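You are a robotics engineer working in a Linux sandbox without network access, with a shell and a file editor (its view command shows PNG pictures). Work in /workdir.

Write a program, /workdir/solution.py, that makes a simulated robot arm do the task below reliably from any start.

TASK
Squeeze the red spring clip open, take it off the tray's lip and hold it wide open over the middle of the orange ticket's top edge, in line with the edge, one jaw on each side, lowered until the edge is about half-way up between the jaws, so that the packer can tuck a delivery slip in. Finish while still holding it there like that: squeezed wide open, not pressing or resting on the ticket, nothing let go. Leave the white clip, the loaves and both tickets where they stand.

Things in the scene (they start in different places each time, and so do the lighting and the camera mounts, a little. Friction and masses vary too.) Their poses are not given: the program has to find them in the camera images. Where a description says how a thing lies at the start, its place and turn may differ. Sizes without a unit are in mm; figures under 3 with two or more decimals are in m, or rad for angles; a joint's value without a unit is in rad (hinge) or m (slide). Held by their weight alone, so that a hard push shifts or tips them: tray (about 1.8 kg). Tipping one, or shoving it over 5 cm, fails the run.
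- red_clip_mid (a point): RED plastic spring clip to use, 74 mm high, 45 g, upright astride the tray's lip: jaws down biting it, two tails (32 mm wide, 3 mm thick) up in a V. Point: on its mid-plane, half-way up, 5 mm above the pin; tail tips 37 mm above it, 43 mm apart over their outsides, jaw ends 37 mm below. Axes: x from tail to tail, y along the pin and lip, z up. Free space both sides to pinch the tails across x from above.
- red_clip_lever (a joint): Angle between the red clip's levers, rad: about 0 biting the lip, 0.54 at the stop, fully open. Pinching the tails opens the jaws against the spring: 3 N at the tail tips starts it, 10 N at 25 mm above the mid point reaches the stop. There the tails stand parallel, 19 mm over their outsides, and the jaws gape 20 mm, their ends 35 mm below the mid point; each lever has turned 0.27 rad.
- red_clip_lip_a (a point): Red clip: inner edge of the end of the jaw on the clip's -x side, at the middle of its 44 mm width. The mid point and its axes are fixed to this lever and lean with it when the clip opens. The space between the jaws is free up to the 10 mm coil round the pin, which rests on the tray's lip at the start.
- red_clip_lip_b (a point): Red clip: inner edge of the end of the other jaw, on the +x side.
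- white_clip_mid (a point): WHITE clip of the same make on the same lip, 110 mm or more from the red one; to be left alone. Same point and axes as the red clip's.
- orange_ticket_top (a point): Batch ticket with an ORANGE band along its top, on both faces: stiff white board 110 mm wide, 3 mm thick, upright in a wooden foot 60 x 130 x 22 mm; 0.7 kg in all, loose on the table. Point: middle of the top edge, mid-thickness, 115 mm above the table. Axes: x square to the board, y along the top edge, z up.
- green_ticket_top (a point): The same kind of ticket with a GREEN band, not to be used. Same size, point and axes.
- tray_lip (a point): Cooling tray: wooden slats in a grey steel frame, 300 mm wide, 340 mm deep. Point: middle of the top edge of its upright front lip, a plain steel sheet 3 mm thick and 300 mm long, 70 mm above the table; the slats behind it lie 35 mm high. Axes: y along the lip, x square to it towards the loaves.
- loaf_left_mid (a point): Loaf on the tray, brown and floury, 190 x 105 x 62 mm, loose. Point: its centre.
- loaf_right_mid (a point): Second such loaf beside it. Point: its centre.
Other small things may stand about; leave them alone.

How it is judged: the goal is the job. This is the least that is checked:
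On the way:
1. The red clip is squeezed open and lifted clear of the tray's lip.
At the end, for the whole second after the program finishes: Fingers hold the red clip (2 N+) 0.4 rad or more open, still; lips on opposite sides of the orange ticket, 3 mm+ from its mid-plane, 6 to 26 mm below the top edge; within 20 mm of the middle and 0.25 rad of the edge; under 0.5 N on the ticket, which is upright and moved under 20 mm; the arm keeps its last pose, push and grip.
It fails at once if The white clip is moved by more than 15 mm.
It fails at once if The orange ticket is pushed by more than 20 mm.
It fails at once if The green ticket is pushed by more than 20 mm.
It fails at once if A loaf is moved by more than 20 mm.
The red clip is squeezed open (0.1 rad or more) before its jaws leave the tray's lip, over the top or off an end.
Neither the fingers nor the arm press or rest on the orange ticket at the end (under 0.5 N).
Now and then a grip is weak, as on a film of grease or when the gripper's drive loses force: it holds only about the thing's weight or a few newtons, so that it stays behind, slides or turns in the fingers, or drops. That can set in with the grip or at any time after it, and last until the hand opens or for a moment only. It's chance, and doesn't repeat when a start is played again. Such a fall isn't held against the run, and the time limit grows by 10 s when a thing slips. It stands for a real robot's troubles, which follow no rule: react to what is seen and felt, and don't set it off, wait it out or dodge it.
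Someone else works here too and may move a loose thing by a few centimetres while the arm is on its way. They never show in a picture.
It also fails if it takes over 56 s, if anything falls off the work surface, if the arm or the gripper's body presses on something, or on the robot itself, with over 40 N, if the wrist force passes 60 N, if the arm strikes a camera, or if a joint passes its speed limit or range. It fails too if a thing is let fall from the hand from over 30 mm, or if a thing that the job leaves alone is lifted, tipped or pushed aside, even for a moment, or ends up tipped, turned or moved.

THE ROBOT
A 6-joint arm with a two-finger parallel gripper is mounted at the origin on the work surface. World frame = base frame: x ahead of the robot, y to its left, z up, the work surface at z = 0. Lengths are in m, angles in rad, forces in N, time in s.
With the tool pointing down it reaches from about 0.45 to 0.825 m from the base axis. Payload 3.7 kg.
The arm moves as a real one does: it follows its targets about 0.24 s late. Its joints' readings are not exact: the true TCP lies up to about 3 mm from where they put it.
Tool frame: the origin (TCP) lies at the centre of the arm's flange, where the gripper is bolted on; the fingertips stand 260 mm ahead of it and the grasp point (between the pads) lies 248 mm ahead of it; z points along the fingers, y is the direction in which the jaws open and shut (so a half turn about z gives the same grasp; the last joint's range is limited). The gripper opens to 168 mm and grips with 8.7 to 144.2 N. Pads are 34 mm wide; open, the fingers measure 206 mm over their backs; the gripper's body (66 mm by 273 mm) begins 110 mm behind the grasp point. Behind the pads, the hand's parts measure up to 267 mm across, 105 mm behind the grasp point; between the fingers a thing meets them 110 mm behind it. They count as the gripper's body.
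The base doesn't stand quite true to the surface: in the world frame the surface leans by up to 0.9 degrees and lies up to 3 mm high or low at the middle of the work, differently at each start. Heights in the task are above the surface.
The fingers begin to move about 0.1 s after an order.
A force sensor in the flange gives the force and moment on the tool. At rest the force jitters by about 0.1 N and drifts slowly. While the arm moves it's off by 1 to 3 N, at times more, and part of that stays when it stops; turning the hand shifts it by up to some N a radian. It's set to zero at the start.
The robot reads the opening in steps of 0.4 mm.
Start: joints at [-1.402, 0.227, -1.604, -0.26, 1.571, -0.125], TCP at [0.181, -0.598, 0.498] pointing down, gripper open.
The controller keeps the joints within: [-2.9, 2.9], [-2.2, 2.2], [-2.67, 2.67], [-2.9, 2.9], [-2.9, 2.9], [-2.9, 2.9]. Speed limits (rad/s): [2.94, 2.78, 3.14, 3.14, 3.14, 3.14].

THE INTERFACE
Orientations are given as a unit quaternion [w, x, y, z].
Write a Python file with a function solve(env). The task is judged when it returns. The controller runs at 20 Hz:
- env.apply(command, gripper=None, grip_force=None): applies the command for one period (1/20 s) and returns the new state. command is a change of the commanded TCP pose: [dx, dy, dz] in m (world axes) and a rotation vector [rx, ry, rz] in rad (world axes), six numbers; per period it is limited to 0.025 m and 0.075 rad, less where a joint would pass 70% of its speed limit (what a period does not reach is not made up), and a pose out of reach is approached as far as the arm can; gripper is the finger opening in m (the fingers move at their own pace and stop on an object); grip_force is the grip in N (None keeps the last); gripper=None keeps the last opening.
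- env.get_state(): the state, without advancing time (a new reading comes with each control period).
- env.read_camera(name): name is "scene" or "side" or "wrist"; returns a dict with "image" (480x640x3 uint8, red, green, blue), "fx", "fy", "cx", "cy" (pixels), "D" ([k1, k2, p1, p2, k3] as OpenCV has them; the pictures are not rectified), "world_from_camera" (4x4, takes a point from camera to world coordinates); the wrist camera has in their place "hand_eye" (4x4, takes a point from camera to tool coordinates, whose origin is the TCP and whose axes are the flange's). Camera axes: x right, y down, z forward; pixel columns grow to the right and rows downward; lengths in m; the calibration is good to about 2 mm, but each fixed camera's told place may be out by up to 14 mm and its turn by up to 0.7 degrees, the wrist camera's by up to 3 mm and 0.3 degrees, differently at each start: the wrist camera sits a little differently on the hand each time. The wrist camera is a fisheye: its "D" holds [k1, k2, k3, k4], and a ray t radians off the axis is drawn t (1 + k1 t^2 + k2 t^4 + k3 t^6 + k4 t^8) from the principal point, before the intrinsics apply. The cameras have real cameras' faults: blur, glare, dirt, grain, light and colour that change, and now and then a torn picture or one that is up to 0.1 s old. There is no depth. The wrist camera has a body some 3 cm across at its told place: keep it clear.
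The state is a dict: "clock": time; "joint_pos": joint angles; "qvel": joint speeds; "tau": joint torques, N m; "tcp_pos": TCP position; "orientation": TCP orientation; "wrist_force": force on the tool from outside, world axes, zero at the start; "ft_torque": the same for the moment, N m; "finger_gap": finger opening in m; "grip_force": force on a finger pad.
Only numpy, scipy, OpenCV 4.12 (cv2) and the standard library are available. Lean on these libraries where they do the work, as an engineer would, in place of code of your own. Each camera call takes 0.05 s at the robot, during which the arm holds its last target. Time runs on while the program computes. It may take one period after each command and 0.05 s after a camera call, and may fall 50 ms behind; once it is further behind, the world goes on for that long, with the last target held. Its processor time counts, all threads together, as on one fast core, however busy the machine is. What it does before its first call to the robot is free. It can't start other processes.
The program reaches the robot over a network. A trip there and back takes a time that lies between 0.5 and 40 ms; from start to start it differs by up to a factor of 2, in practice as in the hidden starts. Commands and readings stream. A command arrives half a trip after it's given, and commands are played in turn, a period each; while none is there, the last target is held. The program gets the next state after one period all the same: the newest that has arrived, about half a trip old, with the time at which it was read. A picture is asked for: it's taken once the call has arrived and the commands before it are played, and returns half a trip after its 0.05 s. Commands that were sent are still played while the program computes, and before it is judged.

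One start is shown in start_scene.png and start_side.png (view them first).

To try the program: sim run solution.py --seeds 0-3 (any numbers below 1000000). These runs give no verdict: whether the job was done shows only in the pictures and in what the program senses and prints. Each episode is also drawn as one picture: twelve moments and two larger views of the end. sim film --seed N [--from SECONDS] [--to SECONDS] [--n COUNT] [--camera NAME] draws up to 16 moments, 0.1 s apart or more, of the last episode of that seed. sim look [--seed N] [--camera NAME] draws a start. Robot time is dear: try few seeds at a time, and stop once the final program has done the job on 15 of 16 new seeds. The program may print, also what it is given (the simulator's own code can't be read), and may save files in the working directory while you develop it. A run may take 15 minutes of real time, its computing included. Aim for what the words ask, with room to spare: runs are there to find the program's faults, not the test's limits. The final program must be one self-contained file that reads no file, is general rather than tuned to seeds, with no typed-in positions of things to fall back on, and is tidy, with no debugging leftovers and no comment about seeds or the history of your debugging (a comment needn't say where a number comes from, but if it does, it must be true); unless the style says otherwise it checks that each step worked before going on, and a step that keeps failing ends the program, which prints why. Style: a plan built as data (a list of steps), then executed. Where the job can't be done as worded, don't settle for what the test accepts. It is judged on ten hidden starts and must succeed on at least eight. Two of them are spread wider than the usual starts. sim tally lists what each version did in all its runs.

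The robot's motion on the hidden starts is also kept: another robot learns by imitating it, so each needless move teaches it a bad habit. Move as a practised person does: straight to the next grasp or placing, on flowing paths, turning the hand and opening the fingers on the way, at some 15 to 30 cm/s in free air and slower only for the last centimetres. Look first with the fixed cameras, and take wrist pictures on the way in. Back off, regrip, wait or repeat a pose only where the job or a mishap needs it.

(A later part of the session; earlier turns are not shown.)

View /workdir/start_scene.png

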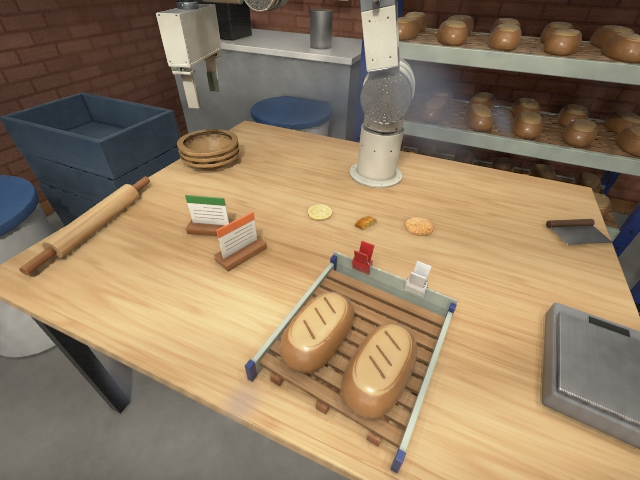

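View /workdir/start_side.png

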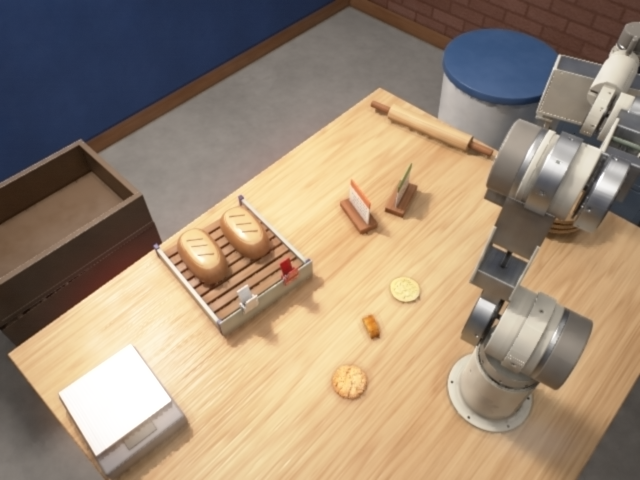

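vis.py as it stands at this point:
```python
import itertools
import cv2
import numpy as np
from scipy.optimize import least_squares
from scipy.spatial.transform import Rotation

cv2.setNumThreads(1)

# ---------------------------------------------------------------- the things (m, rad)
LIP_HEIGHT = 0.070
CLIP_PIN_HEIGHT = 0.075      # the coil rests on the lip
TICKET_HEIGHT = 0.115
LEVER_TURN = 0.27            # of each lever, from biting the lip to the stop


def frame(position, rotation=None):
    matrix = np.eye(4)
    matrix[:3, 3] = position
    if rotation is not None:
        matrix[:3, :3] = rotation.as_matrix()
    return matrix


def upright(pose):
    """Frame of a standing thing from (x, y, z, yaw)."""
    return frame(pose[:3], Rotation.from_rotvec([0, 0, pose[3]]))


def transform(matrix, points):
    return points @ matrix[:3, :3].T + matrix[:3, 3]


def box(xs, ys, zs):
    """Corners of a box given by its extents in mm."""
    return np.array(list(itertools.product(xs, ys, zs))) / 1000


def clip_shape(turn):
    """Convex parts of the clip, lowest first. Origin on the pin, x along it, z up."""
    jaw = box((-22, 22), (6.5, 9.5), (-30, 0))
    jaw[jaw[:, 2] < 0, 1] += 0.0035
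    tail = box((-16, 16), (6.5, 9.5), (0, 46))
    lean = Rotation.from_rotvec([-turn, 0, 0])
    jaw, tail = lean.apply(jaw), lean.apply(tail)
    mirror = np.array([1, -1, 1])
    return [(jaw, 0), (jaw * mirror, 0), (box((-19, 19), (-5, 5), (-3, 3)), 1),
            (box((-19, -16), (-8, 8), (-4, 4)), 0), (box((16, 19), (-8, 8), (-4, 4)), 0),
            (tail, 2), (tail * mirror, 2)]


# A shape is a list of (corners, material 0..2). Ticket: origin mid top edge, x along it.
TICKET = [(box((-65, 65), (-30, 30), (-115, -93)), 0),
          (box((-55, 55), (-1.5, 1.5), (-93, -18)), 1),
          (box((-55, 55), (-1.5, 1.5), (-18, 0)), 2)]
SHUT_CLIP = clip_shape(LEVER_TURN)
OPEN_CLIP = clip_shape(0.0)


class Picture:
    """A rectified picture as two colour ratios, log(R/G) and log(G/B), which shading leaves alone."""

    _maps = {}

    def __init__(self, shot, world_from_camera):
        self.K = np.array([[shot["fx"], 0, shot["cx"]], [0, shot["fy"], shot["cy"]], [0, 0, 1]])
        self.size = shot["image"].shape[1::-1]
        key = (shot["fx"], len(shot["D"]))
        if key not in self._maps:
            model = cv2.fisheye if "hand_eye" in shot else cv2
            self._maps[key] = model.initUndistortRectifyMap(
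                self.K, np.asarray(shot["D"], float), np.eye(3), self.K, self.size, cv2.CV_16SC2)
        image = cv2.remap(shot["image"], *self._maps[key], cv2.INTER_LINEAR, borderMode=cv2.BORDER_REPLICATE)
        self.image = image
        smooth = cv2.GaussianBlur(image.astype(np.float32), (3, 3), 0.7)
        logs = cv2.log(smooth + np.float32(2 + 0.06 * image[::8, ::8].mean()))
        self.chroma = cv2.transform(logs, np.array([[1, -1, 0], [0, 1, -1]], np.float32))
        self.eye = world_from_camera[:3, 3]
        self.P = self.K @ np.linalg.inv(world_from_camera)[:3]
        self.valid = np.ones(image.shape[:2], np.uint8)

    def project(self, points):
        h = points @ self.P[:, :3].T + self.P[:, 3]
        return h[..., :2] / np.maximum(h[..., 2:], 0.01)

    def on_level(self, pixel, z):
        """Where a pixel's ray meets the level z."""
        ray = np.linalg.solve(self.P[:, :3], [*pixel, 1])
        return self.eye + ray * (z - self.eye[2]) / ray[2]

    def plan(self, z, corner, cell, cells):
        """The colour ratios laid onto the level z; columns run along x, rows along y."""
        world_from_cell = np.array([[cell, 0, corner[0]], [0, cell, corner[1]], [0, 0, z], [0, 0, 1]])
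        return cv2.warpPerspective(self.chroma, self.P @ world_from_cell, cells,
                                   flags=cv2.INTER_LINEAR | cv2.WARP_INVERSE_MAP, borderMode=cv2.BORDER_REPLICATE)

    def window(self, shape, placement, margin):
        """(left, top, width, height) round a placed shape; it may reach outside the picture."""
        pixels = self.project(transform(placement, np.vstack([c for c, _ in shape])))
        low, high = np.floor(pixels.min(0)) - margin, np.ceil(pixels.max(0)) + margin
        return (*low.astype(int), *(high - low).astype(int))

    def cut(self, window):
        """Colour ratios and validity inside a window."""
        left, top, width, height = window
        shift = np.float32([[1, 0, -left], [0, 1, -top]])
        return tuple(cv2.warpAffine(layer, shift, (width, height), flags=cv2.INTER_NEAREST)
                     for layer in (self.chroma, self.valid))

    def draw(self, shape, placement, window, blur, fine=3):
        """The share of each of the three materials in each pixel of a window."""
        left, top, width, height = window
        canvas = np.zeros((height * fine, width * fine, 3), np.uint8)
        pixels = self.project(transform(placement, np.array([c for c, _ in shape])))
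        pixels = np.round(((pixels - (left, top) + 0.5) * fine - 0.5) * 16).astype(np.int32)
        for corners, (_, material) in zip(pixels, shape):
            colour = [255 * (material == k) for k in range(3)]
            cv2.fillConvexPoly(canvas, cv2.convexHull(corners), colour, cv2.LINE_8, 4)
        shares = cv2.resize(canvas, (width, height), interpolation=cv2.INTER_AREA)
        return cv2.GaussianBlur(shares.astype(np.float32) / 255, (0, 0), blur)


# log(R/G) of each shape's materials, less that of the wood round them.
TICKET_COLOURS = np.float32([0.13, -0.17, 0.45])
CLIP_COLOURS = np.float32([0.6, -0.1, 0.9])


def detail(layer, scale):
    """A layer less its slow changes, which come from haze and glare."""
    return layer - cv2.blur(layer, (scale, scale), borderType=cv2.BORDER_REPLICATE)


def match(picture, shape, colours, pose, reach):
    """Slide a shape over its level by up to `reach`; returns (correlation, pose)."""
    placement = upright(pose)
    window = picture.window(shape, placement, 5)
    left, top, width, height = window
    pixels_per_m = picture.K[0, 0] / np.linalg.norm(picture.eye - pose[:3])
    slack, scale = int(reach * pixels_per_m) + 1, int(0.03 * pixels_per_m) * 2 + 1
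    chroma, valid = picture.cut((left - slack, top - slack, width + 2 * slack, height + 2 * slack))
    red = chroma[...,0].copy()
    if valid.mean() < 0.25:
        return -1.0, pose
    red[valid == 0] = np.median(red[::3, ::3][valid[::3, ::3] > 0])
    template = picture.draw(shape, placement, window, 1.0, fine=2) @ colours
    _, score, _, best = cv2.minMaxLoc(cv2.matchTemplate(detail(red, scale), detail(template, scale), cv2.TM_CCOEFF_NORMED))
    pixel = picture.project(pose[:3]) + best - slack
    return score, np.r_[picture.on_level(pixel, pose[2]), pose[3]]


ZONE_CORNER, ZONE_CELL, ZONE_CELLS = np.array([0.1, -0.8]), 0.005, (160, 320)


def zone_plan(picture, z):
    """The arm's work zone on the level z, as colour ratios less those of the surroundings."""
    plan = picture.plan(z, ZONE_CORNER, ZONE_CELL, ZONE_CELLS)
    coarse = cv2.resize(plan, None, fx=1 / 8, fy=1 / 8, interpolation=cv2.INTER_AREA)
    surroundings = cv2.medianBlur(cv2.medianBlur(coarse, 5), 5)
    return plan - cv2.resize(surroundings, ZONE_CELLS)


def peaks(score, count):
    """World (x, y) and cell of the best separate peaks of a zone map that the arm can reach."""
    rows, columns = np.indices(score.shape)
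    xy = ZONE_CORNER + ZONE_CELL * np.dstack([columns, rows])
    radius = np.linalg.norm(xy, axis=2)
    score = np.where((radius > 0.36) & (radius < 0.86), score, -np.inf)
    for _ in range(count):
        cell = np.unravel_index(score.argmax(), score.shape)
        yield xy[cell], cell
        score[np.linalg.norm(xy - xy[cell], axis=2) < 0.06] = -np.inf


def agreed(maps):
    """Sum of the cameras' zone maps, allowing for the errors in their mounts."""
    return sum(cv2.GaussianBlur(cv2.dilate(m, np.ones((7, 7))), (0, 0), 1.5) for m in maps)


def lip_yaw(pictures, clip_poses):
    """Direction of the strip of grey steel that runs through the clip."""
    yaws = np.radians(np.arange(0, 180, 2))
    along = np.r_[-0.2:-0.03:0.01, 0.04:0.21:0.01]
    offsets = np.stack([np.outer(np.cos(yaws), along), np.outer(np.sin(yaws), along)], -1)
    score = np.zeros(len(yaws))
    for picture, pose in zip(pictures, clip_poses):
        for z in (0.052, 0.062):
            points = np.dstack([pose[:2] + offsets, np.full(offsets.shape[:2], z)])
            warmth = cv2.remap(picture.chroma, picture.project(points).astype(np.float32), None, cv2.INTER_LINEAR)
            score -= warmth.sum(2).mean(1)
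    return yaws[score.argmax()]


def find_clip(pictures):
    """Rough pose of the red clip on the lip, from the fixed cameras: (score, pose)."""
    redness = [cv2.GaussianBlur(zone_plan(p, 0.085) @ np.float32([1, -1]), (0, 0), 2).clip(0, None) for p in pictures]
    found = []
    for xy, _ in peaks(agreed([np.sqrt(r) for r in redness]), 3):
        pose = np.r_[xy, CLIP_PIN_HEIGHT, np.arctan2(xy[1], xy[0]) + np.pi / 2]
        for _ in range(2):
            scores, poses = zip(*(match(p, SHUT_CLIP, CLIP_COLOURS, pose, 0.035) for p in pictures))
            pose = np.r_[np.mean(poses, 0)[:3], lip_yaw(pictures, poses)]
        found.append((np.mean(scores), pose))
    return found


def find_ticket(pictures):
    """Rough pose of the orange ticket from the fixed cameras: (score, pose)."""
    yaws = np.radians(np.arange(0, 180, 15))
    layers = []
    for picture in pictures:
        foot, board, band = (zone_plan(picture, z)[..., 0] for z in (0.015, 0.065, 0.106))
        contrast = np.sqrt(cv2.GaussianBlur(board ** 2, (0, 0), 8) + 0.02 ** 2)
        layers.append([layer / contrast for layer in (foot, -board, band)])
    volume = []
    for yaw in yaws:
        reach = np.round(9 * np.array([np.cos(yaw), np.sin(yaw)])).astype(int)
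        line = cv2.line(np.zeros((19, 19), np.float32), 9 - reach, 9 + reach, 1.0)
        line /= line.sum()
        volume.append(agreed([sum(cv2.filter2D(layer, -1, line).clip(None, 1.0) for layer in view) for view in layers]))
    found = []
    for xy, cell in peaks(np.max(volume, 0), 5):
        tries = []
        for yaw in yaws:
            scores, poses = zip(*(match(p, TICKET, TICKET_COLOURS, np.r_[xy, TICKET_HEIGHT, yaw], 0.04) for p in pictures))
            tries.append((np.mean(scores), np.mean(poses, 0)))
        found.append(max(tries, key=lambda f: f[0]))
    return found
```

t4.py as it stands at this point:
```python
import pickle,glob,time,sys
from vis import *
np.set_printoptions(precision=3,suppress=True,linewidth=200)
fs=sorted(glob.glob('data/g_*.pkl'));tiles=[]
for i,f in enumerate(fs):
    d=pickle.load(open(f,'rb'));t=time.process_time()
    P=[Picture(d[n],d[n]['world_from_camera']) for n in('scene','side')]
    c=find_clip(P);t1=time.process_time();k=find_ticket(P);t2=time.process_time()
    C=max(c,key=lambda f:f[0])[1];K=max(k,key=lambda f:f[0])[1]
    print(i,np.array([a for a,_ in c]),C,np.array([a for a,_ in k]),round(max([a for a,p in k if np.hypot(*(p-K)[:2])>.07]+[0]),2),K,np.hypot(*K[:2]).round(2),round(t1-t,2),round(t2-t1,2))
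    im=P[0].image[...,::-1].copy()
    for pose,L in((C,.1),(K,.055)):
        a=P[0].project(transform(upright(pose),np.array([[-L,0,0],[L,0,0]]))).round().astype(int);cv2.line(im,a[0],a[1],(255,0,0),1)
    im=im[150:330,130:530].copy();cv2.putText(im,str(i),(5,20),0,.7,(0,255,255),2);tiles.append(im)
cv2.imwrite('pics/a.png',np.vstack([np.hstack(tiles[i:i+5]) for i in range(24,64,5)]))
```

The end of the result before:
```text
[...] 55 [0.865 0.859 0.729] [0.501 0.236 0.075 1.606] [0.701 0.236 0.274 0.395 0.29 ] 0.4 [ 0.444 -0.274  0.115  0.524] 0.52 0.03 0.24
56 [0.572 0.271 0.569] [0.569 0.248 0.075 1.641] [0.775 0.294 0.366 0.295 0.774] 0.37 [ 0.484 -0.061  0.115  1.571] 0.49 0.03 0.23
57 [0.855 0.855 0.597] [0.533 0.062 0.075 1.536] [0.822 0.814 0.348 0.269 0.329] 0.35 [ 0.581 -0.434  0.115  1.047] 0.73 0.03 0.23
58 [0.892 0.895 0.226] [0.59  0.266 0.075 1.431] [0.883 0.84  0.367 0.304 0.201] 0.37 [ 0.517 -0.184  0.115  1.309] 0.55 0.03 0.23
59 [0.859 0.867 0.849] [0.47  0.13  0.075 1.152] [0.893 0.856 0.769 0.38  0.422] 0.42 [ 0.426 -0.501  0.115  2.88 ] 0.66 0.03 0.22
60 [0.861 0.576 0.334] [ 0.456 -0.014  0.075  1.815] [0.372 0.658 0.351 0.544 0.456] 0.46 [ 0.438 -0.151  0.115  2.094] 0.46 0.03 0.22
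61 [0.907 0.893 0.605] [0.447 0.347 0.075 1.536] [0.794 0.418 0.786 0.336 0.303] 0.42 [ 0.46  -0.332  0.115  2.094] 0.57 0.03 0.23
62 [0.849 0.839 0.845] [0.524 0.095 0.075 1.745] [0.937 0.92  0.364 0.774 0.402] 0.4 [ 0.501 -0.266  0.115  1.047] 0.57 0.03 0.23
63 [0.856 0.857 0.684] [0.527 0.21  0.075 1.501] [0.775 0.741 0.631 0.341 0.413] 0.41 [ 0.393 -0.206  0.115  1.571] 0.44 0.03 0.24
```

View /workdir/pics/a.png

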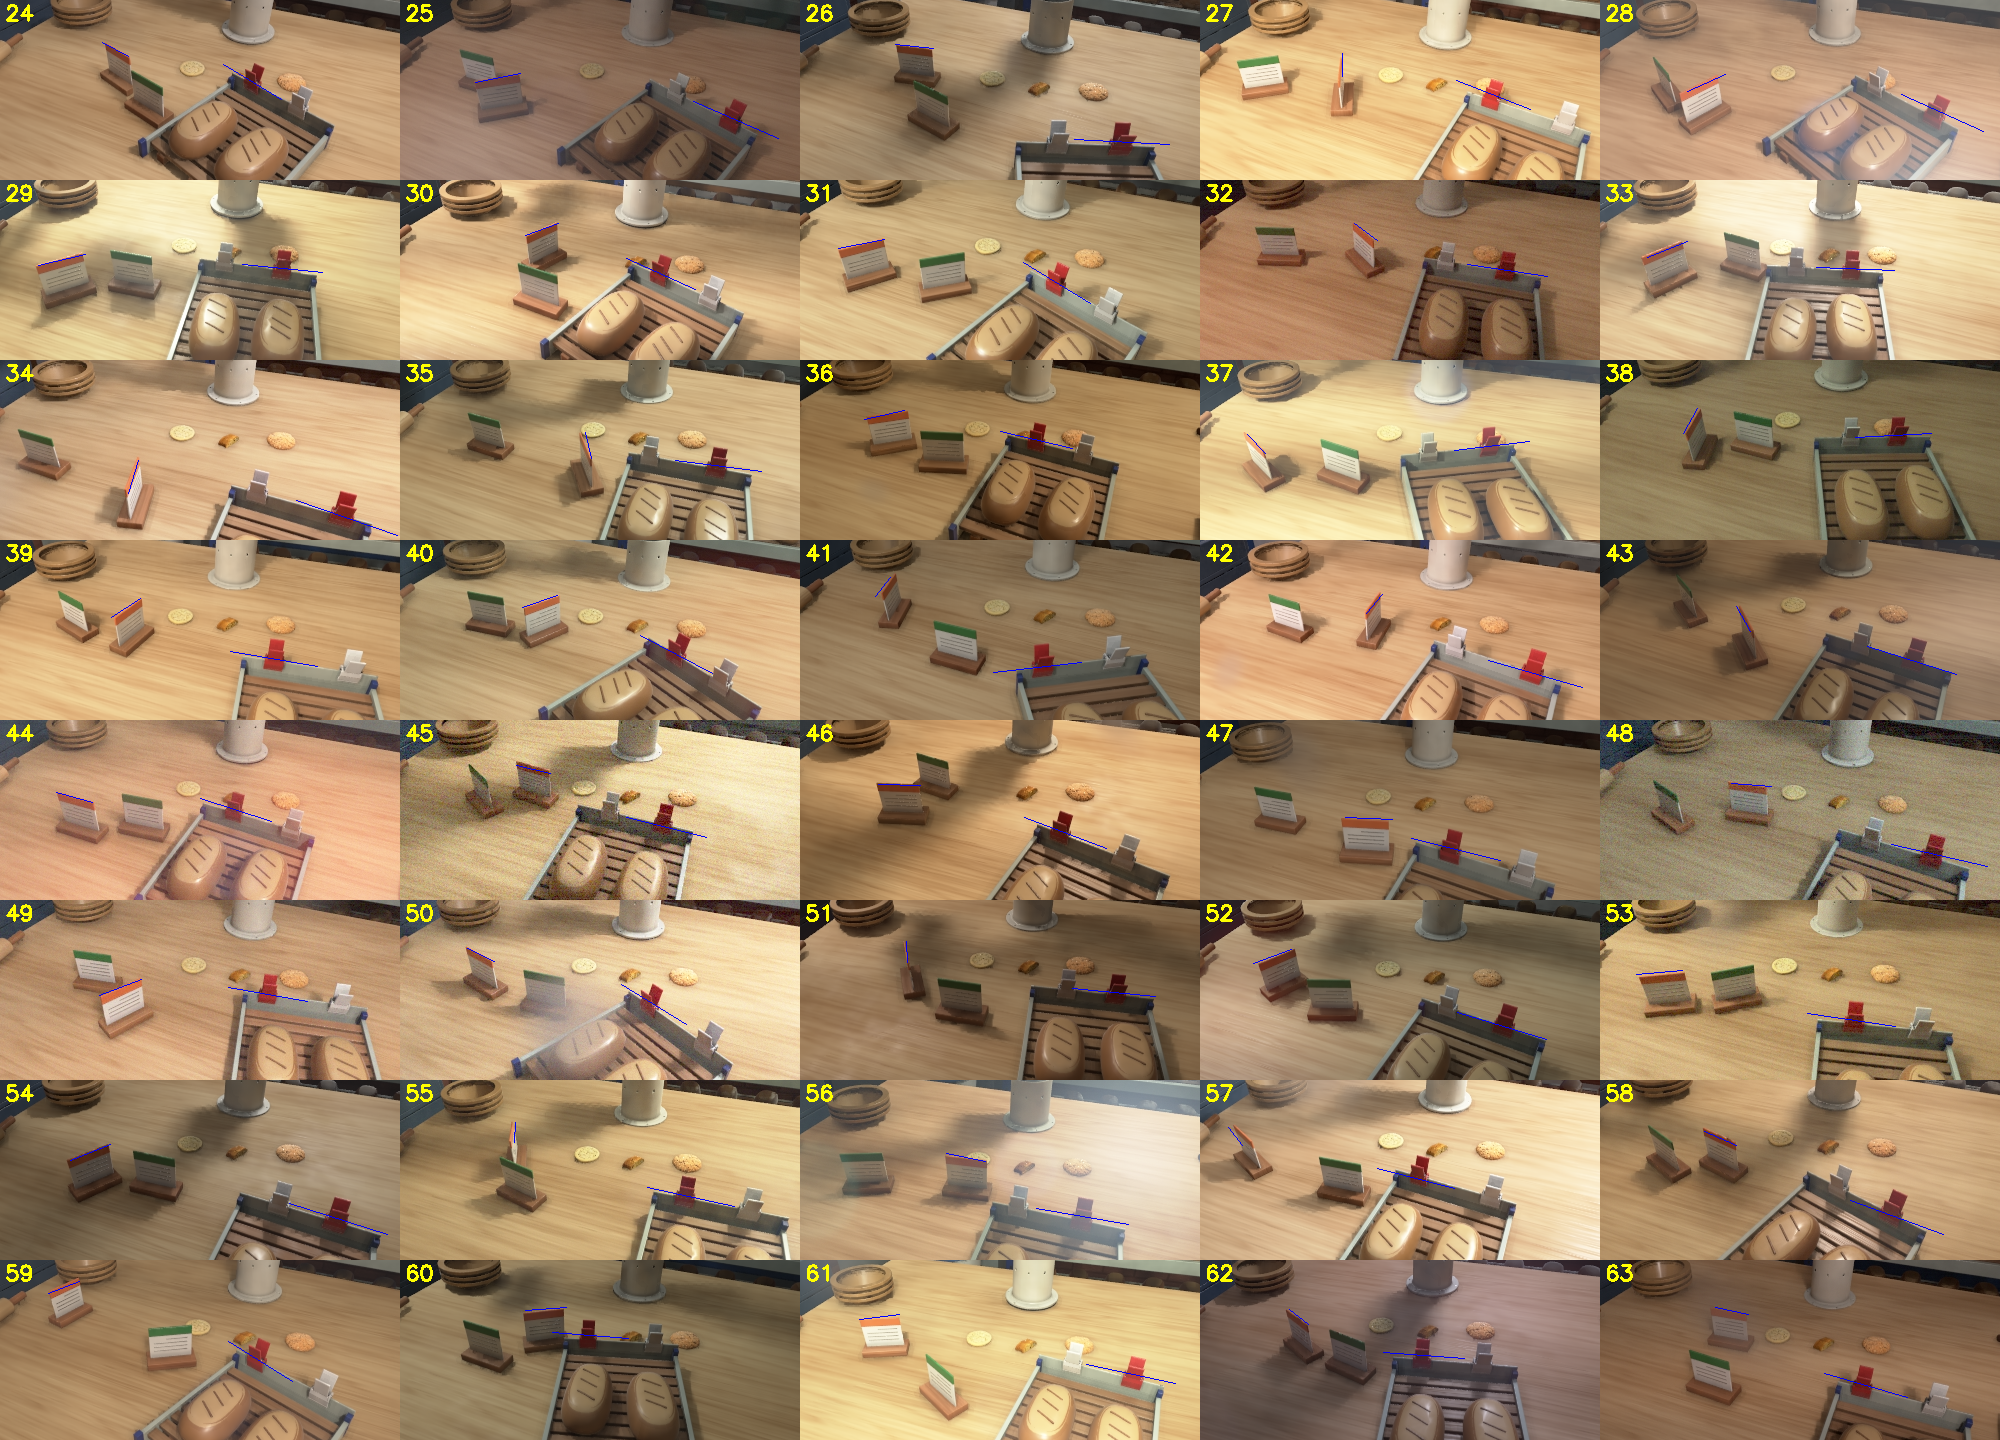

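```bash
cd /workdir; python3 - <<'E'
s=open('vis.py').read()
s=s[:s.index("def find_ticket")]+'''def match_all(pictures, shape, colours, pose, reach):
    """`match` in each picture: the mean score, and the mean pose weighted by score."""
    scores, poses = zip(*(match(p, shape, colours, pose, reach) for p in pictures))
    return np.mean(scores), np.average(poses, 0, np.clip(scores, 0.05, 1) ** 2)


def find_ticket(pictures):
    """Rough pose of the orange ticket from the fixed cameras: (score, pose)."""
    yaws = np.radians(np.arange(0, 180, 15))
    lines = [cv2.line(np.zeros((21, 21), np.float32), 10 - end, 10 + end, 1.0)
             for end in np.round(10 * np.c_[np.cos(yaws), np.sin(yaws)]).astype(int)]
    guesses = []
    for picture in pictures:
        board, band = (detail(zone_plan(picture, z)[..., 0], 13) for z in (0.075, 0.106))
        contrast = np.sqrt(cv2.blur(band ** 2, (31, 31)) + 0.015 ** 2)
        volume = np.array([cv2.filter2D(band - board, -1, line / line.sum()) / contrast for line in lines])
        guesses += [np.r_[xy, TICKET_HEIGHT, yaws[volume[:, row, column].argmax()]]
                    for xy, (row, column) in peaks(volume.max(0), 8)]
    found= [match_all(pictures, TICKET, TICKET_COLOURS, g, 0.04) for g in guesses]
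    best=max(found,key=lambda f:f[0])[1]
    return found+[max((match_all(pictures, TICKET, TICKET_COLOURS, best+[0,0,0,turn], 0.04) for turn in np.radians(np.arange(-21,22,7))),key=lambda f:f[0])]
'''
open('vis.py','w').write(s)
s=open('t4.py').read()
s=s.replace("np.array([a for a,_ in c]),C,np.array([a for a,_ in k])","np.array([a for a,_ in k]).round(2)")
open('t4.py','w').write(s)
E
OMP_NUM_THREADS=1 python3 t4.py
```

```text
0 [ 0.82  0.37  0.45 -0.33 -0.18  0.34  0.4   0.16  0.83  0.32  0.32  0.4   0.36  0.37  0.34  0.27  0.82] 0.45 [ 0.449 -0.096  0.115  0.524] 0.46 0.03 0.09
1 [0.94 0.41 0.33 0.43 0.16 0.53 0.5  0.35 0.95 0.38 0.34 0.33 0.41 0.37 0.33 0.23 0.94] 0.5 [ 0.42  -0.096  0.115  1.047] 0.43 0.03 0.09
2 [0.94 0.33 0.34 0.31 0.33 0.2  0.84 0.33 0.32 0.45 0.94 0.33 0.34 0.35 0.51 0.41 0.94] 0.45 [ 0.67  -0.088  0.115  0.262] 0.68 0.03 0.09
3 [ 0.42  0.78  0.34 -0.3   0.31  0.38  0.12 -0.28  0.34  0.32  0.35  0.35  0.38  0.3   0.35  0.3   0.86] 0.42 [ 0.567 -0.231  0.115  2.234] 0.61 0.02 0.09
4 [0.33 0.34 0.33 0.74 0.46 0.38 0.36 0.42 0.45 0.87 0.34 0.86 0.35 0.48 0.44 0.37 0.92] 0.48 [ 0.513 -0.302  0.115  1.449] 0.59 0.03 0.09
5 [0.84 0.33 0.37 0.31 0.32 0.38 0.12 0.38 0.37 0.84 0.43 0.44 0.4  0.34 0.42 0.34 0.84] 0.44 [ 0.591 -0.153  0.115  2.618] 0.61 0.02 0.09
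6 [0.85 0.42 0.34 0.39 0.34 0.23 0.78 0.29 0.85 0.33 0.42 0.38 0.4  0.32 0.36 0.31 0.85] 0.42 [ 0.486 -0.273  0.115  1.047] 0.56 0.02 0.09
7 [0.48 0.9  0.15 0.48 0.41 0.38 0.39 0.4  0.9  0.48 0.68 0.47 0.3  0.24 0.36 0.5  0.92] 0.5 [ 0.441 -0.022  0.115  1.431] 0.44 0.02 0.09
8 [ 0.19  0.49  0.43  0.45  0.22  0.5  -0.35  0.28  0.63  0.35  0.49  0.22  0.52  0.46  0.23  0.49  0.71] 0.5 [ 0.491 -0.099  0.115  0.401] 0.5 0.02 0.09
9 [0.93 0.25 0.31 0.42 0.43 0.4  0.33 0.44 0.94 0.34 0.31 0.34 0.92 0.42 0.32 0.36 0.94] 0.44 [ 0.51  -0.108  0.115  2.618] 0.52 0.03 0.09
10 [0.9  0.32 0.32 0.33 0.4  0.59 0.3  0.26 0.9  0.32 0.25 0.32 0.44 0.44 0.8  0.43 0.9 ] 0.44 [ 0.633 -0.116  0.115  0.   ] 0.64 0.03 0.09
11 [0.34 0.38 0.36 0.41 0.42 0.82 0.31 0.13 0.42 0.52 0.31 0.82 0.36 0.43 0.21 0.38 0.91] 0.52 [ 0.532 -0.152  0.115  2.478] 0.55 0.02 0.09
12 [0.9  0.31 0.3  0.17 0.37 0.53 0.34 0.36 0.9  0.33 0.86 0.32 0.31 0.32 0.24 0.46 0.9 ] 0.46 [ 0.48  -0.26   0.115  2.88 ] 0.55 0.02 0.09
13 [0.9  0.36 0.45 0.2  0.35 0.33 0.89 0.31 0.9  0.34 0.64 0.3  0.33 0.32 0.38 0.26 0.9 ] 0.45 [ 0.528 -0.461  0.115  1.309] 0.7 0.02 0.09
14 [0.77 0.39 0.41 0.4  0.41 0.38 0.57 0.37 0.77 0.4  0.38 0.33 0.43 0.44 0.35 0.45 0.8 ] 0.45 [ 0.55  -0.08   0.115  3.002] 0.56 0.02 0.09
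15 [0.35 0.33 0.35 0.45 0.36 0.72 0.49 0.36 0.35 0.36 0.73 0.38 0.42 0.34 0.39 0.33 0.73] 0.49 [ 0.548 -0.187  0.115  1.833] 0.58 0.03 0.09
16 [ 0.32  0.39  0.59  0.32  0.33  0.35 -0.35  0.27  0.46  0.41  0.47  0.26  0.28  0.46  0.38  0.37  0.66] 0.47 [ 0.586 -0.087  0.115  2.234] 0.59 0.03 0.09
17 [ 0.43 -0.35  0.7   0.36  0.09  0.4   0.23  0.26  0.42  0.88  0.34  0.36  0.33  0.32  0.32  0.36  0.9 ] 0.43 [ 0.549 -0.179  0.115  2.74 ] 0.58 0.02 0.09
18 [0.36 0.81 0.36 0.35 0.44 0.29 0.73 0.45 0.82 0.39 0.32 0.77 0.35 0.34 0.31 0.8  0.91] 0.45 [ 0.611 -0.163  0.115  0.122] 0.63 0.03 0.09
19 [0.83 0.4  0.33 0.41 0.5  0.23 0.37 0.37 0.83 0.33 0.39 0.29 0.37 0.51 0.41 0.53 0.84] 0.53 [ 0.634 -0.204  0.115  0.   ] 0.67 0.03 0.09
20 [0.85 0.35 0.37 0.38 0.41 0.71 0.24 0.22 0.86 0.39 0.37 0.36 0.42 0.44 0.45 0.26 0.86] 0.45 [ 0.53  -0.25   0.115  1.047] 0.59 0.02 0.09
21 [0.29 0.42 0.39 0.48 0.84 0.47 0.42 0.29 0.38 0.29 0.39 0.26 0.42 0.47 0.38 0.33 0.84] 0.48 [ 0.484 -0.215  0.115  2.094] 0.53 0.03 0.09
22 [0.11 0.43 0.86 0.42 0.44 0.41 0.37 0.46 0.85 0.43 0.29 0.28 0.71 0.34 0.28 0.33 0.95] 0.46 [ 0.496 -0.406  0.115  2.758] 0.64 0.02 0.09
23 [0.83 0.44 0.44 0.41 0.41 0.36 0.37 0.34 0.84 0.46 0.35 0.48 0.23 0.32 0.51 0.33 0.83] 0.51 [ 0.548 -0.077  0.115  2.88 ] 0.55 0.03 0.09
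24 [0.79 0.38 0.42 0.66 0.63 0.4  0.3  0.35 0.35 0.79 0.31 0.36 0.68 0.39 0.32 0.43 0.81] 0.43 [ 0.49  -0.25   0.115  1.187] 0.55 0.02 0.09
25 [0.4  0.48 0.33 0.32 0.41 0.22 0.44 0.66 0.48 0.33 0.34 0.44 0.24 0.42 0.39 0.24 0.72] 0.48 [ 0.601 -0.226  0.115  2.234] 0.64 0.02 0.09
26 [0.4  0.49 0.28 0.12 0.28 0.61 0.34 0.27 0.4  0.46 0.55 0.3  0.31 0.28 0.74 0.26 0.76] 0.55 [ 0.438 -0.284  0.115  1.71 ] 0.52 0.02 0.09
27 [0.86 0.34 0.2  0.22 0.41 0.6  0.42 0.1  0.86 0.26 0.41 0.39 0.34 0.37 0.57 0.68 0.88] 0.42 [ 0.497 -0.153  0.115  0.401] 0.52 0.02 0.09
28 [0.28 0.45 0.9  0.37 0.24 0.35 0.34 0.38 0.9  0.34 0.88 0.5  0.51 0.34 0.37 0.23 0.93] 0.51 [ 0.587 -0.204  0.115  2.74 ] 0.62 0.02 0.09
29 [ 0.37  0.69  0.46  0.37  0.33  0.33 -0.46  0.22  0.38  0.47  0.35  0.47  0.3   0.36  0.36  0.3   0.68] 0.47 [ 0.633 -0.304  0.115  2.356] 0.7 0.02 0.09
30 [0.34 0.64 0.24 0.42 0.36 0.4  0.3  0.42 0.73 0.43 0.35 0.38 0.43 0.29 0.62 0.35 0.78] 0.43 [ 0.422 -0.194  0.115  2.74 ] 0.46 0.02 0.09
31 [0.26 0.2  0.3  0.41 0.83 0.42 0.31 0.47 0.83 0.4  0.41 0.42 0.21 0.63 0.27 0.27 0.87] 0.47 [ 0.586 -0.311  0.115  2.478] 0.66 0.02 0.09
32 [0.88 0.62 0.39 0.29 0.54 0.34 0.18 0.45 0.87 0.33 0.36 0.37 0.27 0.27 0.38 0.5  0.89] 0.54 [ 0.433 -0.122  0.115  0.925] 0.45 0.02 0.09
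33 [0.87 0.43 0.45 0.45 0.48 0.36 0.36 0.36 0.87 0.43 0.37 0.39 0.46 0.44 0.46 0.3  0.87] 0.48 [ 0.581 -0.319  0.115  2.618] 0.66 0.02 0.09
34 [0.9  0.28 0.66 0.9  0.18 0.36 0.41 0.31 0.41 0.9  0.42 0.55 0.17 0.42 0.39 0.37 0.9 ] 0.42 [ 0.65  -0.08   0.115  0.262] 0.65 0.03 0.09
35 [0.38 0.42 0.43 0.45 0.78 0.44 0.19 0.43 0.46 0.71 0.41 0.42 0.43 0.38 0.47 0.41 0.89] 0.47 [ 0.529 -0.016  0.115  0.646] 0.53 0.02 0.09
36 [0.32 0.27 0.23 0.24 0.42 0.77 0.42 0.31 0.23 0.25 0.24 0.33 0.45 0.44 0.36 0.8  0.9 ] 0.45 [ 0.505 -0.284  0.115  2.234] 0.58 0.03 0.09
37 [ 0.88  0.71  0.35  0.4   0.5   0.12  0.37 -0.32  0.89  0.4   0.4   0.41  0.3   0.35  0.42  0.55  0.89] 0.5 [ 0.599 -0.353  0.115  1.047] 0.7 0.03 0.09
38 [ 0.89  0.35  0.49  0.42  0.75  0.2   0.33 -0.45  0.88  0.35  0.47  0.37  0.4   0.42  0.36  0.35  0.89] 0.49 [ 0.562 -0.262  0.115  0.262] 0.62 0.03 0.09
39 [0.28 0.71 0.3  0.34 0.32 0.62 0.17 0.31 0.35 0.88 0.28 0.48 0.73 0.48 0.7  0.22 0.91] 0.48 [ 0.486 -0.165  0.115  3.002] 0.51 0.02 0.09
40 [0.41 0.4  0.39 0.92 0.38 0.37 0.37 0.41 0.92 0.35 0.26 0.5  0.79 0.26 0.33 0.41 0.92] 0.5 [ 0.466 -0.176  0.115  2.618] 0.5 0.02 0.09
41 [0.91 0.17 0.46 0.7  0.47 0.38 0.53 0.38 0.89 0.44 0.27 0.4  0.42 0.28 0.38 0.45 0.91] 0.53 [ 0.464 -0.387  0.115  0.262] 0.6 0.02 0.09
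42 [0.87 0.69 0.25 0.17 0.2  0.37 0.34 0.28 0.88 0.47 0.17 0.45 0.78 0.86 0.28 0.32 0.87] 0.47 [ 0.436 -0.108  0.115  0.   ] 0.45 0.03 0.09
43 [ 0.93  0.4   0.36  0.34 -0.32  0.31  0.27  0.85  0.41  0.94  0.36  0.32  0.19  0.43  0.24  0.34  0.93] 0.43 [ 0.562 -0.128  0.115  0.785] 0.58 0.03 0.09
44 [0.86 0.24 0.23 0.33 0.48 0.26 0.42 0.29 0.86 0.21 0.25 0.76 0.27 0.34 0.31 0.43 0.86] 0.43 [ 0.635 -0.282  0.115  1.571] 0.69 0.03 0.09
45 [ 0.21 -0.15  0.28  0.81  0.27  0.24  0.3   0.38  0.34  0.81  0.27  0.3   0.28  0.34  0.78  0.33  0.83] 0.38 [ 0.423 -0.203  0.115  1.449] 0.47 0.03 0.09
46 [0.36 0.37 0.28 0.89 0.42 0.13 0.33 0.35 0.9  0.33 0.3  0.37 0.26 0.32 0.84 0.35 0.9 ] 0.42 [ 0.541 -0.229  0.115  1.833] 0.59 0.02 0.09
47 [0.38 0.92 0.31 0.33 0.18 0.19 0.15 0.38 0.91 0.39 0.5  0.32 0.65 0.23 0.28 0.2  0.91] 0.5 [ 0.574 -0.019  0.115  1.833] 0.57 0.03 0.1
48 [0.29 0.28 0.36 0.31 0.75 0.21 0.48 0.31 0.35 0.37 0.3  0.8  0.3  0.35 0.45 0.2  0.89] 0.48 [ 0.496 -0.159  0.115  1.71 ] 0.52 0.03 0.09
49 [ 0.68  0.39  0.41  0.37  0.35  0.43 -0.16  0.33  0.85  0.27  0.48  0.25  0.34  0.67  0.29  0.3   0.88] 0.48 [ 0.623 -0.141  0.115  2.74 ] 0.64 0.02 0.09
50 [0.93 0.39 0.51 0.43 0.4  0.41 0.33 0.47 0.93 0.47 0.87 0.28 0.45 0.47 0.82 0.3  0.93] 0.47 [ 0.516 -0.314  0.115  1.309] 0.6 0.02 0.09
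51 [0.44 0.43 0.33 0.31 0.42 0.46 0.5  0.42 0.77 0.4  0.27 0.23 0.32 0.52 0.3  0.44 0.85] 0.52 [ 0.483 -0.243  0.115  0.646] 0.54 0.03 0.09
52 [0.46 0.85 0.47 0.36 0.25 0.45 0.32 0.2  0.85 0.33 0.67 0.32 0.33 0.36 0.22 0.33 0.85] 0.47 [ 0.519 -0.341  0.115  2.618] 0.62 0.02 0.09
53 [ 0.4   0.69  0.4   0.38  0.36 -0.47  0.41  0.23  0.3   0.25  0.21  0.34  0.37  0.37  0.27  0.34  0.68] 0.41 [ 0.613 -0.301  0.115  2.094] 0.68 0.03 0.09
54 [ 0.38  0.84  0.41  0.44  0.38  0.43  0.37 -0.17  0.84  0.41  0.55  0.37  0.33  0.82  0.27  0.31  0.84] 0.55 [ 0.586 -0.255  0.115  2.618] 0.64 0.03 0.09
55 [0.71 0.35 0.53 0.35 0.42 0.36 0.19 0.37 0.7  0.44 0.32 0.31 0.37 0.34 0.37 0.6  0.69] 0.44 [ 0.444 -0.27   0.115  0.524] 0.52 0.03 0.09
56 [ 0.39  0.42  0.41 -0.29  0.78  0.47  0.48  0.45  0.39  0.78  0.42  0.41  0.73  0.34  0.47  0.47  0.86] 0.48 [ 0.485 -0.06   0.115  1.693] 0.49 0.03 0.09
57 [ 0.83  0.67  0.34  0.33  0.3   0.4  -0.36  0.29  0.36  0.78  0.29  0.26  0.35  0.23  0.36  0.48  0.88] 0.4 [ 0.58  -0.435  0.115  1.169] 0.72 0.03 0.09
58 [0.26 0.89 0.39 0.35 0.43 0.36 0.19 0.36 0.34 0.88 0.58 0.43 0.84 0.29 0.4  0.24 0.88] 0.58 [ 0.515 -0.186  0.115  1.309] 0.55 0.03 0.09
59 [-0.44  0.42  0.12  0.38  0.41  0.36  0.69  0.19  0.89  0.39  0.83  0.38  0.3   0.25  0.47  0.29  0.92] 0.47 [ 0.424 -0.502  0.115  3.002] 0.66 0.02 0.09
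60 [0.44 0.45 0.48 0.49 0.26 0.44 0.41 0.32 0.48 0.35 0.37 0.49 0.44 0.47 0.56 0.57 0.57] 0.49 [ 0.521 -0.538  0.115  0.   ] 0.75 0.03 0.09
61 [0.39 0.34 0.7  0.49 0.4  0.21 0.39 0.39 0.39 0.4  0.34 0.23 0.39 0.31 0.34 0.44 0.83] 0.49 [ 0.465 -0.331  0.115  1.955] 0.57 0.03 0.09
62 [0.93 0.43 0.45 0.86 0.29 0.4  0.45 0.32 0.93 0.43 0.35 0.33 0.4  0.58 0.43 0.43 0.94] 0.45 [ 0.501 -0.266  0.115  1.047] 0.57 0.03 0.09
63 [0.34 0.39 0.36 0.77 0.39 0.21 0.24 0.38 0.77 0.33 0.32 0.36 0.27 0.79 0.36 0.37 0.8 ] 0.39 [ 0.394 -0.202  0.115  1.693] 0.44 0.03 0.09
```

```bash
cd /workdir; python3 - <<'E'
s=open('vis.py').read()
a=s.index("        guesses += [")
s=s[:a]+'''        guesses += [np.r_[xy, TICKET_HEIGHT, yaws[volume[:, row, column].argmax()]]
                    for xy, (row, column) in peaks(volume.max(0), 14)]
    found= [match_all(pictures, TICKET, TICKET_COLOURS, g, 0.04) for g in guesses]
    return found+[max((match_all(pictures, TICKET, TICKET_COLOURS, best+[0,0,0,turn], 0.04) for turn in np.radians(np.arange(-21,22,7))),key=lambda f:f[0]) for _,best in sorted(found,key=lambda f:-f[0])[:4]]
'''
s=s.replace("0.015 ** 2","0.06 ** 2")
open('vis.py','w').write(s)
s=open('t4.py').read()
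s=s.replace("np.array([a for a,_ in k]).round(2)","[j for j,(a,p) in enumerate(k[:28]) if np.hypot(*(p-K)[:2])<.03],round(max(a for a,_ in k),2)")
open('t4.py','w').write(s)
E
OMP_NUM_THREADS=1 python3 t4.py
```

```text
0 [1, 10, 14, 24, 25] 0.83 0.45 [ 0.448 -0.097  0.115  0.524] 0.46 0.03 0.14
1 [0, 4, 10, 14, 19, 24] 0.95 0.51 [ 0.42  -0.096  0.115  1.047] 0.43 0.03 0.14
2 [0, 4, 14, 18, 25] 0.94 0.45 [ 0.671 -0.089  0.115  0.262] 0.68 0.03 0.15
3 [1] 0.86 0.47 [ 0.567 -0.231  0.115  2.234] 0.61 0.02 0.15
4 [0, 6, 14, 16, 23] 0.92 0.48 [ 0.513 -0.302  0.115  1.449] 0.59 0.02 0.14
5 [0, 8, 14] 0.84 0.44 [ 0.592 -0.153  0.115  2.618] 0.61 0.03 0.15
6 [0, 4, 7, 14, 22, 26] 0.85 0.51 [ 0.487 -0.272  0.115  1.047] 0.56 0.02 0.14
7 [0, 14, 15, 16] 0.92 0.5 [ 0.441 -0.022  0.115  1.431] 0.44 0.03 0.15
8 [14, 15] 0.71 0.55 [ 0.49  -0.099  0.115  0.401] 0.5 0.03 0.14
9 [0, 14, 19] 0.94 0.47 [ 0.51  -0.108  0.115  2.618] 0.52 0.03 0.15
10 [0, 4, 9, 14, 15, 22] 0.91 0.48 [ 0.634 -0.116  0.115  0.   ] 0.64 0.03 0.15
11 [1, 17] 0.91 0.54 [ 0.533 -0.151  0.115  2.478] 0.55 0.02 0.15
12 [0, 4, 10, 14, 16, 19] 0.9 0.45 [ 0.48  -0.26   0.115  2.88 ] 0.55 0.03 0.15
13 [0, 3, 5, 14, 15, 24] 0.9 0.45 [ 0.528 -0.463  0.115  1.309] 0.7 0.02 0.15
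14 [0, 5, 12, 14, 24] 0.8 0.45 [ 0.549 -0.079  0.115  3.002] 0.55 0.02 0.15
15 [1, 15] 0.73 0.49 [ 0.548 -0.187  0.115  1.833] 0.58 0.03 0.16
16 [4] 0.66 0.5 [ 0.586 -0.087  0.115  2.234] 0.59 0.03 0.15
17 [0, 14, 20, 25] 0.9 0.43 [ 0.548 -0.179  0.115  2.74 ] 0.58 0.03 0.15
18 [0, 2, 8, 14, 16, 17] 0.91 0.45 [ 0.611 -0.163  0.115  0.122] 0.63 0.03 0.15
19 [0, 2, 9, 14, 16, 21] 0.84 0.52 [ 0.633 -0.204  0.115  0.   ] 0.66 0.03 0.15
20 [0, 5, 6, 14, 18, 19] 0.86 0.45 [ 0.53  -0.25   0.115  1.047] 0.59 0.03 0.14
21 [2] 0.84 0.49 [ 0.484 -0.215  0.115  2.094] 0.53 0.02 0.15
22 [1, 14, 18, 20] 0.95 0.44 [ 0.495 -0.407  0.115  2.758] 0.64 0.03 0.15
23 [0, 4, 12, 14, 24] 0.84 0.51 [ 0.548 -0.077  0.115  2.88 ] 0.55 0.02 0.15
24 [0, 3, 4, 14, 18, 21] 0.82 0.45 [ 0.49  -0.248  0.115  1.187] 0.55 0.03 0.14
25 [2] 0.72 0.49 [ 0.601 -0.226  0.115  2.234] 0.64 0.03 0.15
26 [1, 21] 0.76 0.55 [ 0.438 -0.284  0.115  1.71 ] 0.52 0.03 0.15
27 [0, 14, 15, 18] 0.89 0.42 [ 0.5   -0.153  0.115  0.401] 0.52 0.03 0.14
28 [0, 14, 16, 18] 0.93 0.5 [ 0.588 -0.204  0.115  2.74 ] 0.62 0.03 0.15
29 [0] 0.69 0.49 [ 0.633 -0.304  0.115  2.356] 0.7 0.03 0.15
30 [1, 14, 23] 0.78 0.46 [ 0.422 -0.194  0.115  2.74 ] 0.46 0.02 0.15
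31 [1, 14, 17, 25] 0.88 0.43 [ 0.585 -0.309  0.115  2.478] 0.66 0.03 0.15
32 [0, 1, 14, 15, 22] 0.89 0.54 [ 0.434 -0.122  0.115  0.925] 0.45 0.02 0.15
33 [0, 13, 14, 20] 0.87 0.48 [ 0.581 -0.318  0.115  2.618] 0.66 0.03 0.15
34 [0, 2, 10, 14, 16, 17] 0.91 0.43 [ 0.652 -0.079  0.115  0.262] 0.66 0.03 0.15
35 [4, 6, 14, 19, 22] 0.9 0.47 [ 0.529 -0.016  0.115  0.646] 0.53 0.03 0.15
36 [2, 26] 0.89 0.45 [ 0.503 -0.284  0.115  2.234] 0.58 0.03 0.15
37 [0, 3, 7, 14, 18, 24] 0.89 0.46 [ 0.599 -0.353  0.115  1.047] 0.7 0.03 0.15
38 [0, 4, 8, 14, 21, 22] 0.89 0.49 [ 0.561 -0.262  0.115  0.262] 0.62 0.03 0.15
39 [1, 5, 8, 14, 17, 18] 0.91 0.48 [ 0.486 -0.165  0.115  3.002] 0.51 0.03 0.15
40 [0, 14, 16, 22] 0.92 0.5 [ 0.466 -0.176  0.115  2.618] 0.5 0.02 0.15
41 [0, 2, 10, 14, 17, 23] 0.91 0.53 [ 0.464 -0.387  0.115  0.262] 0.6 0.03 0.15
42 [0, 2, 5, 14, 15, 16] 0.88 0.47 [ 0.436 -0.108  0.115  0.   ] 0.45 0.03 0.15
43 [0, 5, 8, 14, 24] 0.94 0.44 [ 0.562 -0.128  0.115  0.785] 0.58 0.03 0.15
44 [0, 2, 7, 14, 16] 0.86 0.42 [ 0.636 -0.279  0.115  1.571] 0.69 0.03 0.15
45 [2, 15, 17, 27] 0.84 0.4 [ 0.424 -0.202  0.115  1.449] 0.47 0.03 0.15
46 [0, 7, 15, 21] 0.9 0.48 [ 0.541 -0.23   0.115  1.815] 0.59 0.03 0.15
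47 [1, 5, 14, 17, 18] 0.92 0.51 [ 0.574 -0.019  0.115  1.833] 0.57 0.03 0.15
48 [1, 16, 26] 0.89 0.48 [ 0.496 -0.159  0.115  1.71 ] 0.52 0.03 0.15
49 [0, 14, 20] 0.88 0.48 [ 0.625 -0.143  0.115  2.74 ] 0.64 0.03 0.15
50 [0, 2, 6, 14, 16, 18] 0.93 0.47 [ 0.516 -0.314  0.115  1.309] 0.6 0.03 0.14
51 [12, 14, 18, 20] 0.85 0.46 [ 0.483 -0.243  0.115  0.646] 0.54 0.03 0.14
52 [1, 14, 15, 18] 0.85 0.5 [ 0.518 -0.34   0.115  2.618] 0.62 0.03 0.15
53 [0] 0.69 0.41 [ 0.613 -0.301  0.115  2.094] 0.68 0.03 0.15
54 [0, 15, 22] 0.84 0.57 [ 0.587 -0.256  0.115  2.618] 0.64 0.03 0.15
55 [0, 15, 22] 0.71 0.44 [ 0.444 -0.27   0.115  0.524] 0.52 0.03 0.15
56 [3, 14, 17, 22] 0.86 0.48 [ 0.485 -0.06   0.115  1.693] 0.49 0.02 0.15
57 [0, 4, 9, 15, 25] 0.89 0.44 [ 0.579 -0.437  0.115  1.169] 0.73 0.03 0.14
58 [0, 3, 9, 15, 16, 20] 0.89 0.58 [ 0.515 -0.186  0.115  1.309] 0.55 0.03 0.15
59 [3, 7, 8, 14, 16, 19] 0.92 0.43 [ 0.424 -0.502  0.115  3.002] 0.66 0.03 0.14
60 [4] 0.72 0.57 [ 0.447 -0.149  0.115  2.217] 0.47 0.02 0.15
61 [1] 0.83 0.53 [ 0.465 -0.331  0.115  1.955] 0.57 0.02 0.15
62 [0, 2, 6, 14, 16, 23] 0.94 0.45 [ 0.501 -0.266  0.115  1.047] 0.57 0.03 0.14
63 [5, 14, 21] 0.8 0.44 [ 0.394 -0.201  0.115  1.693] 0.44 0.03 0.14
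```

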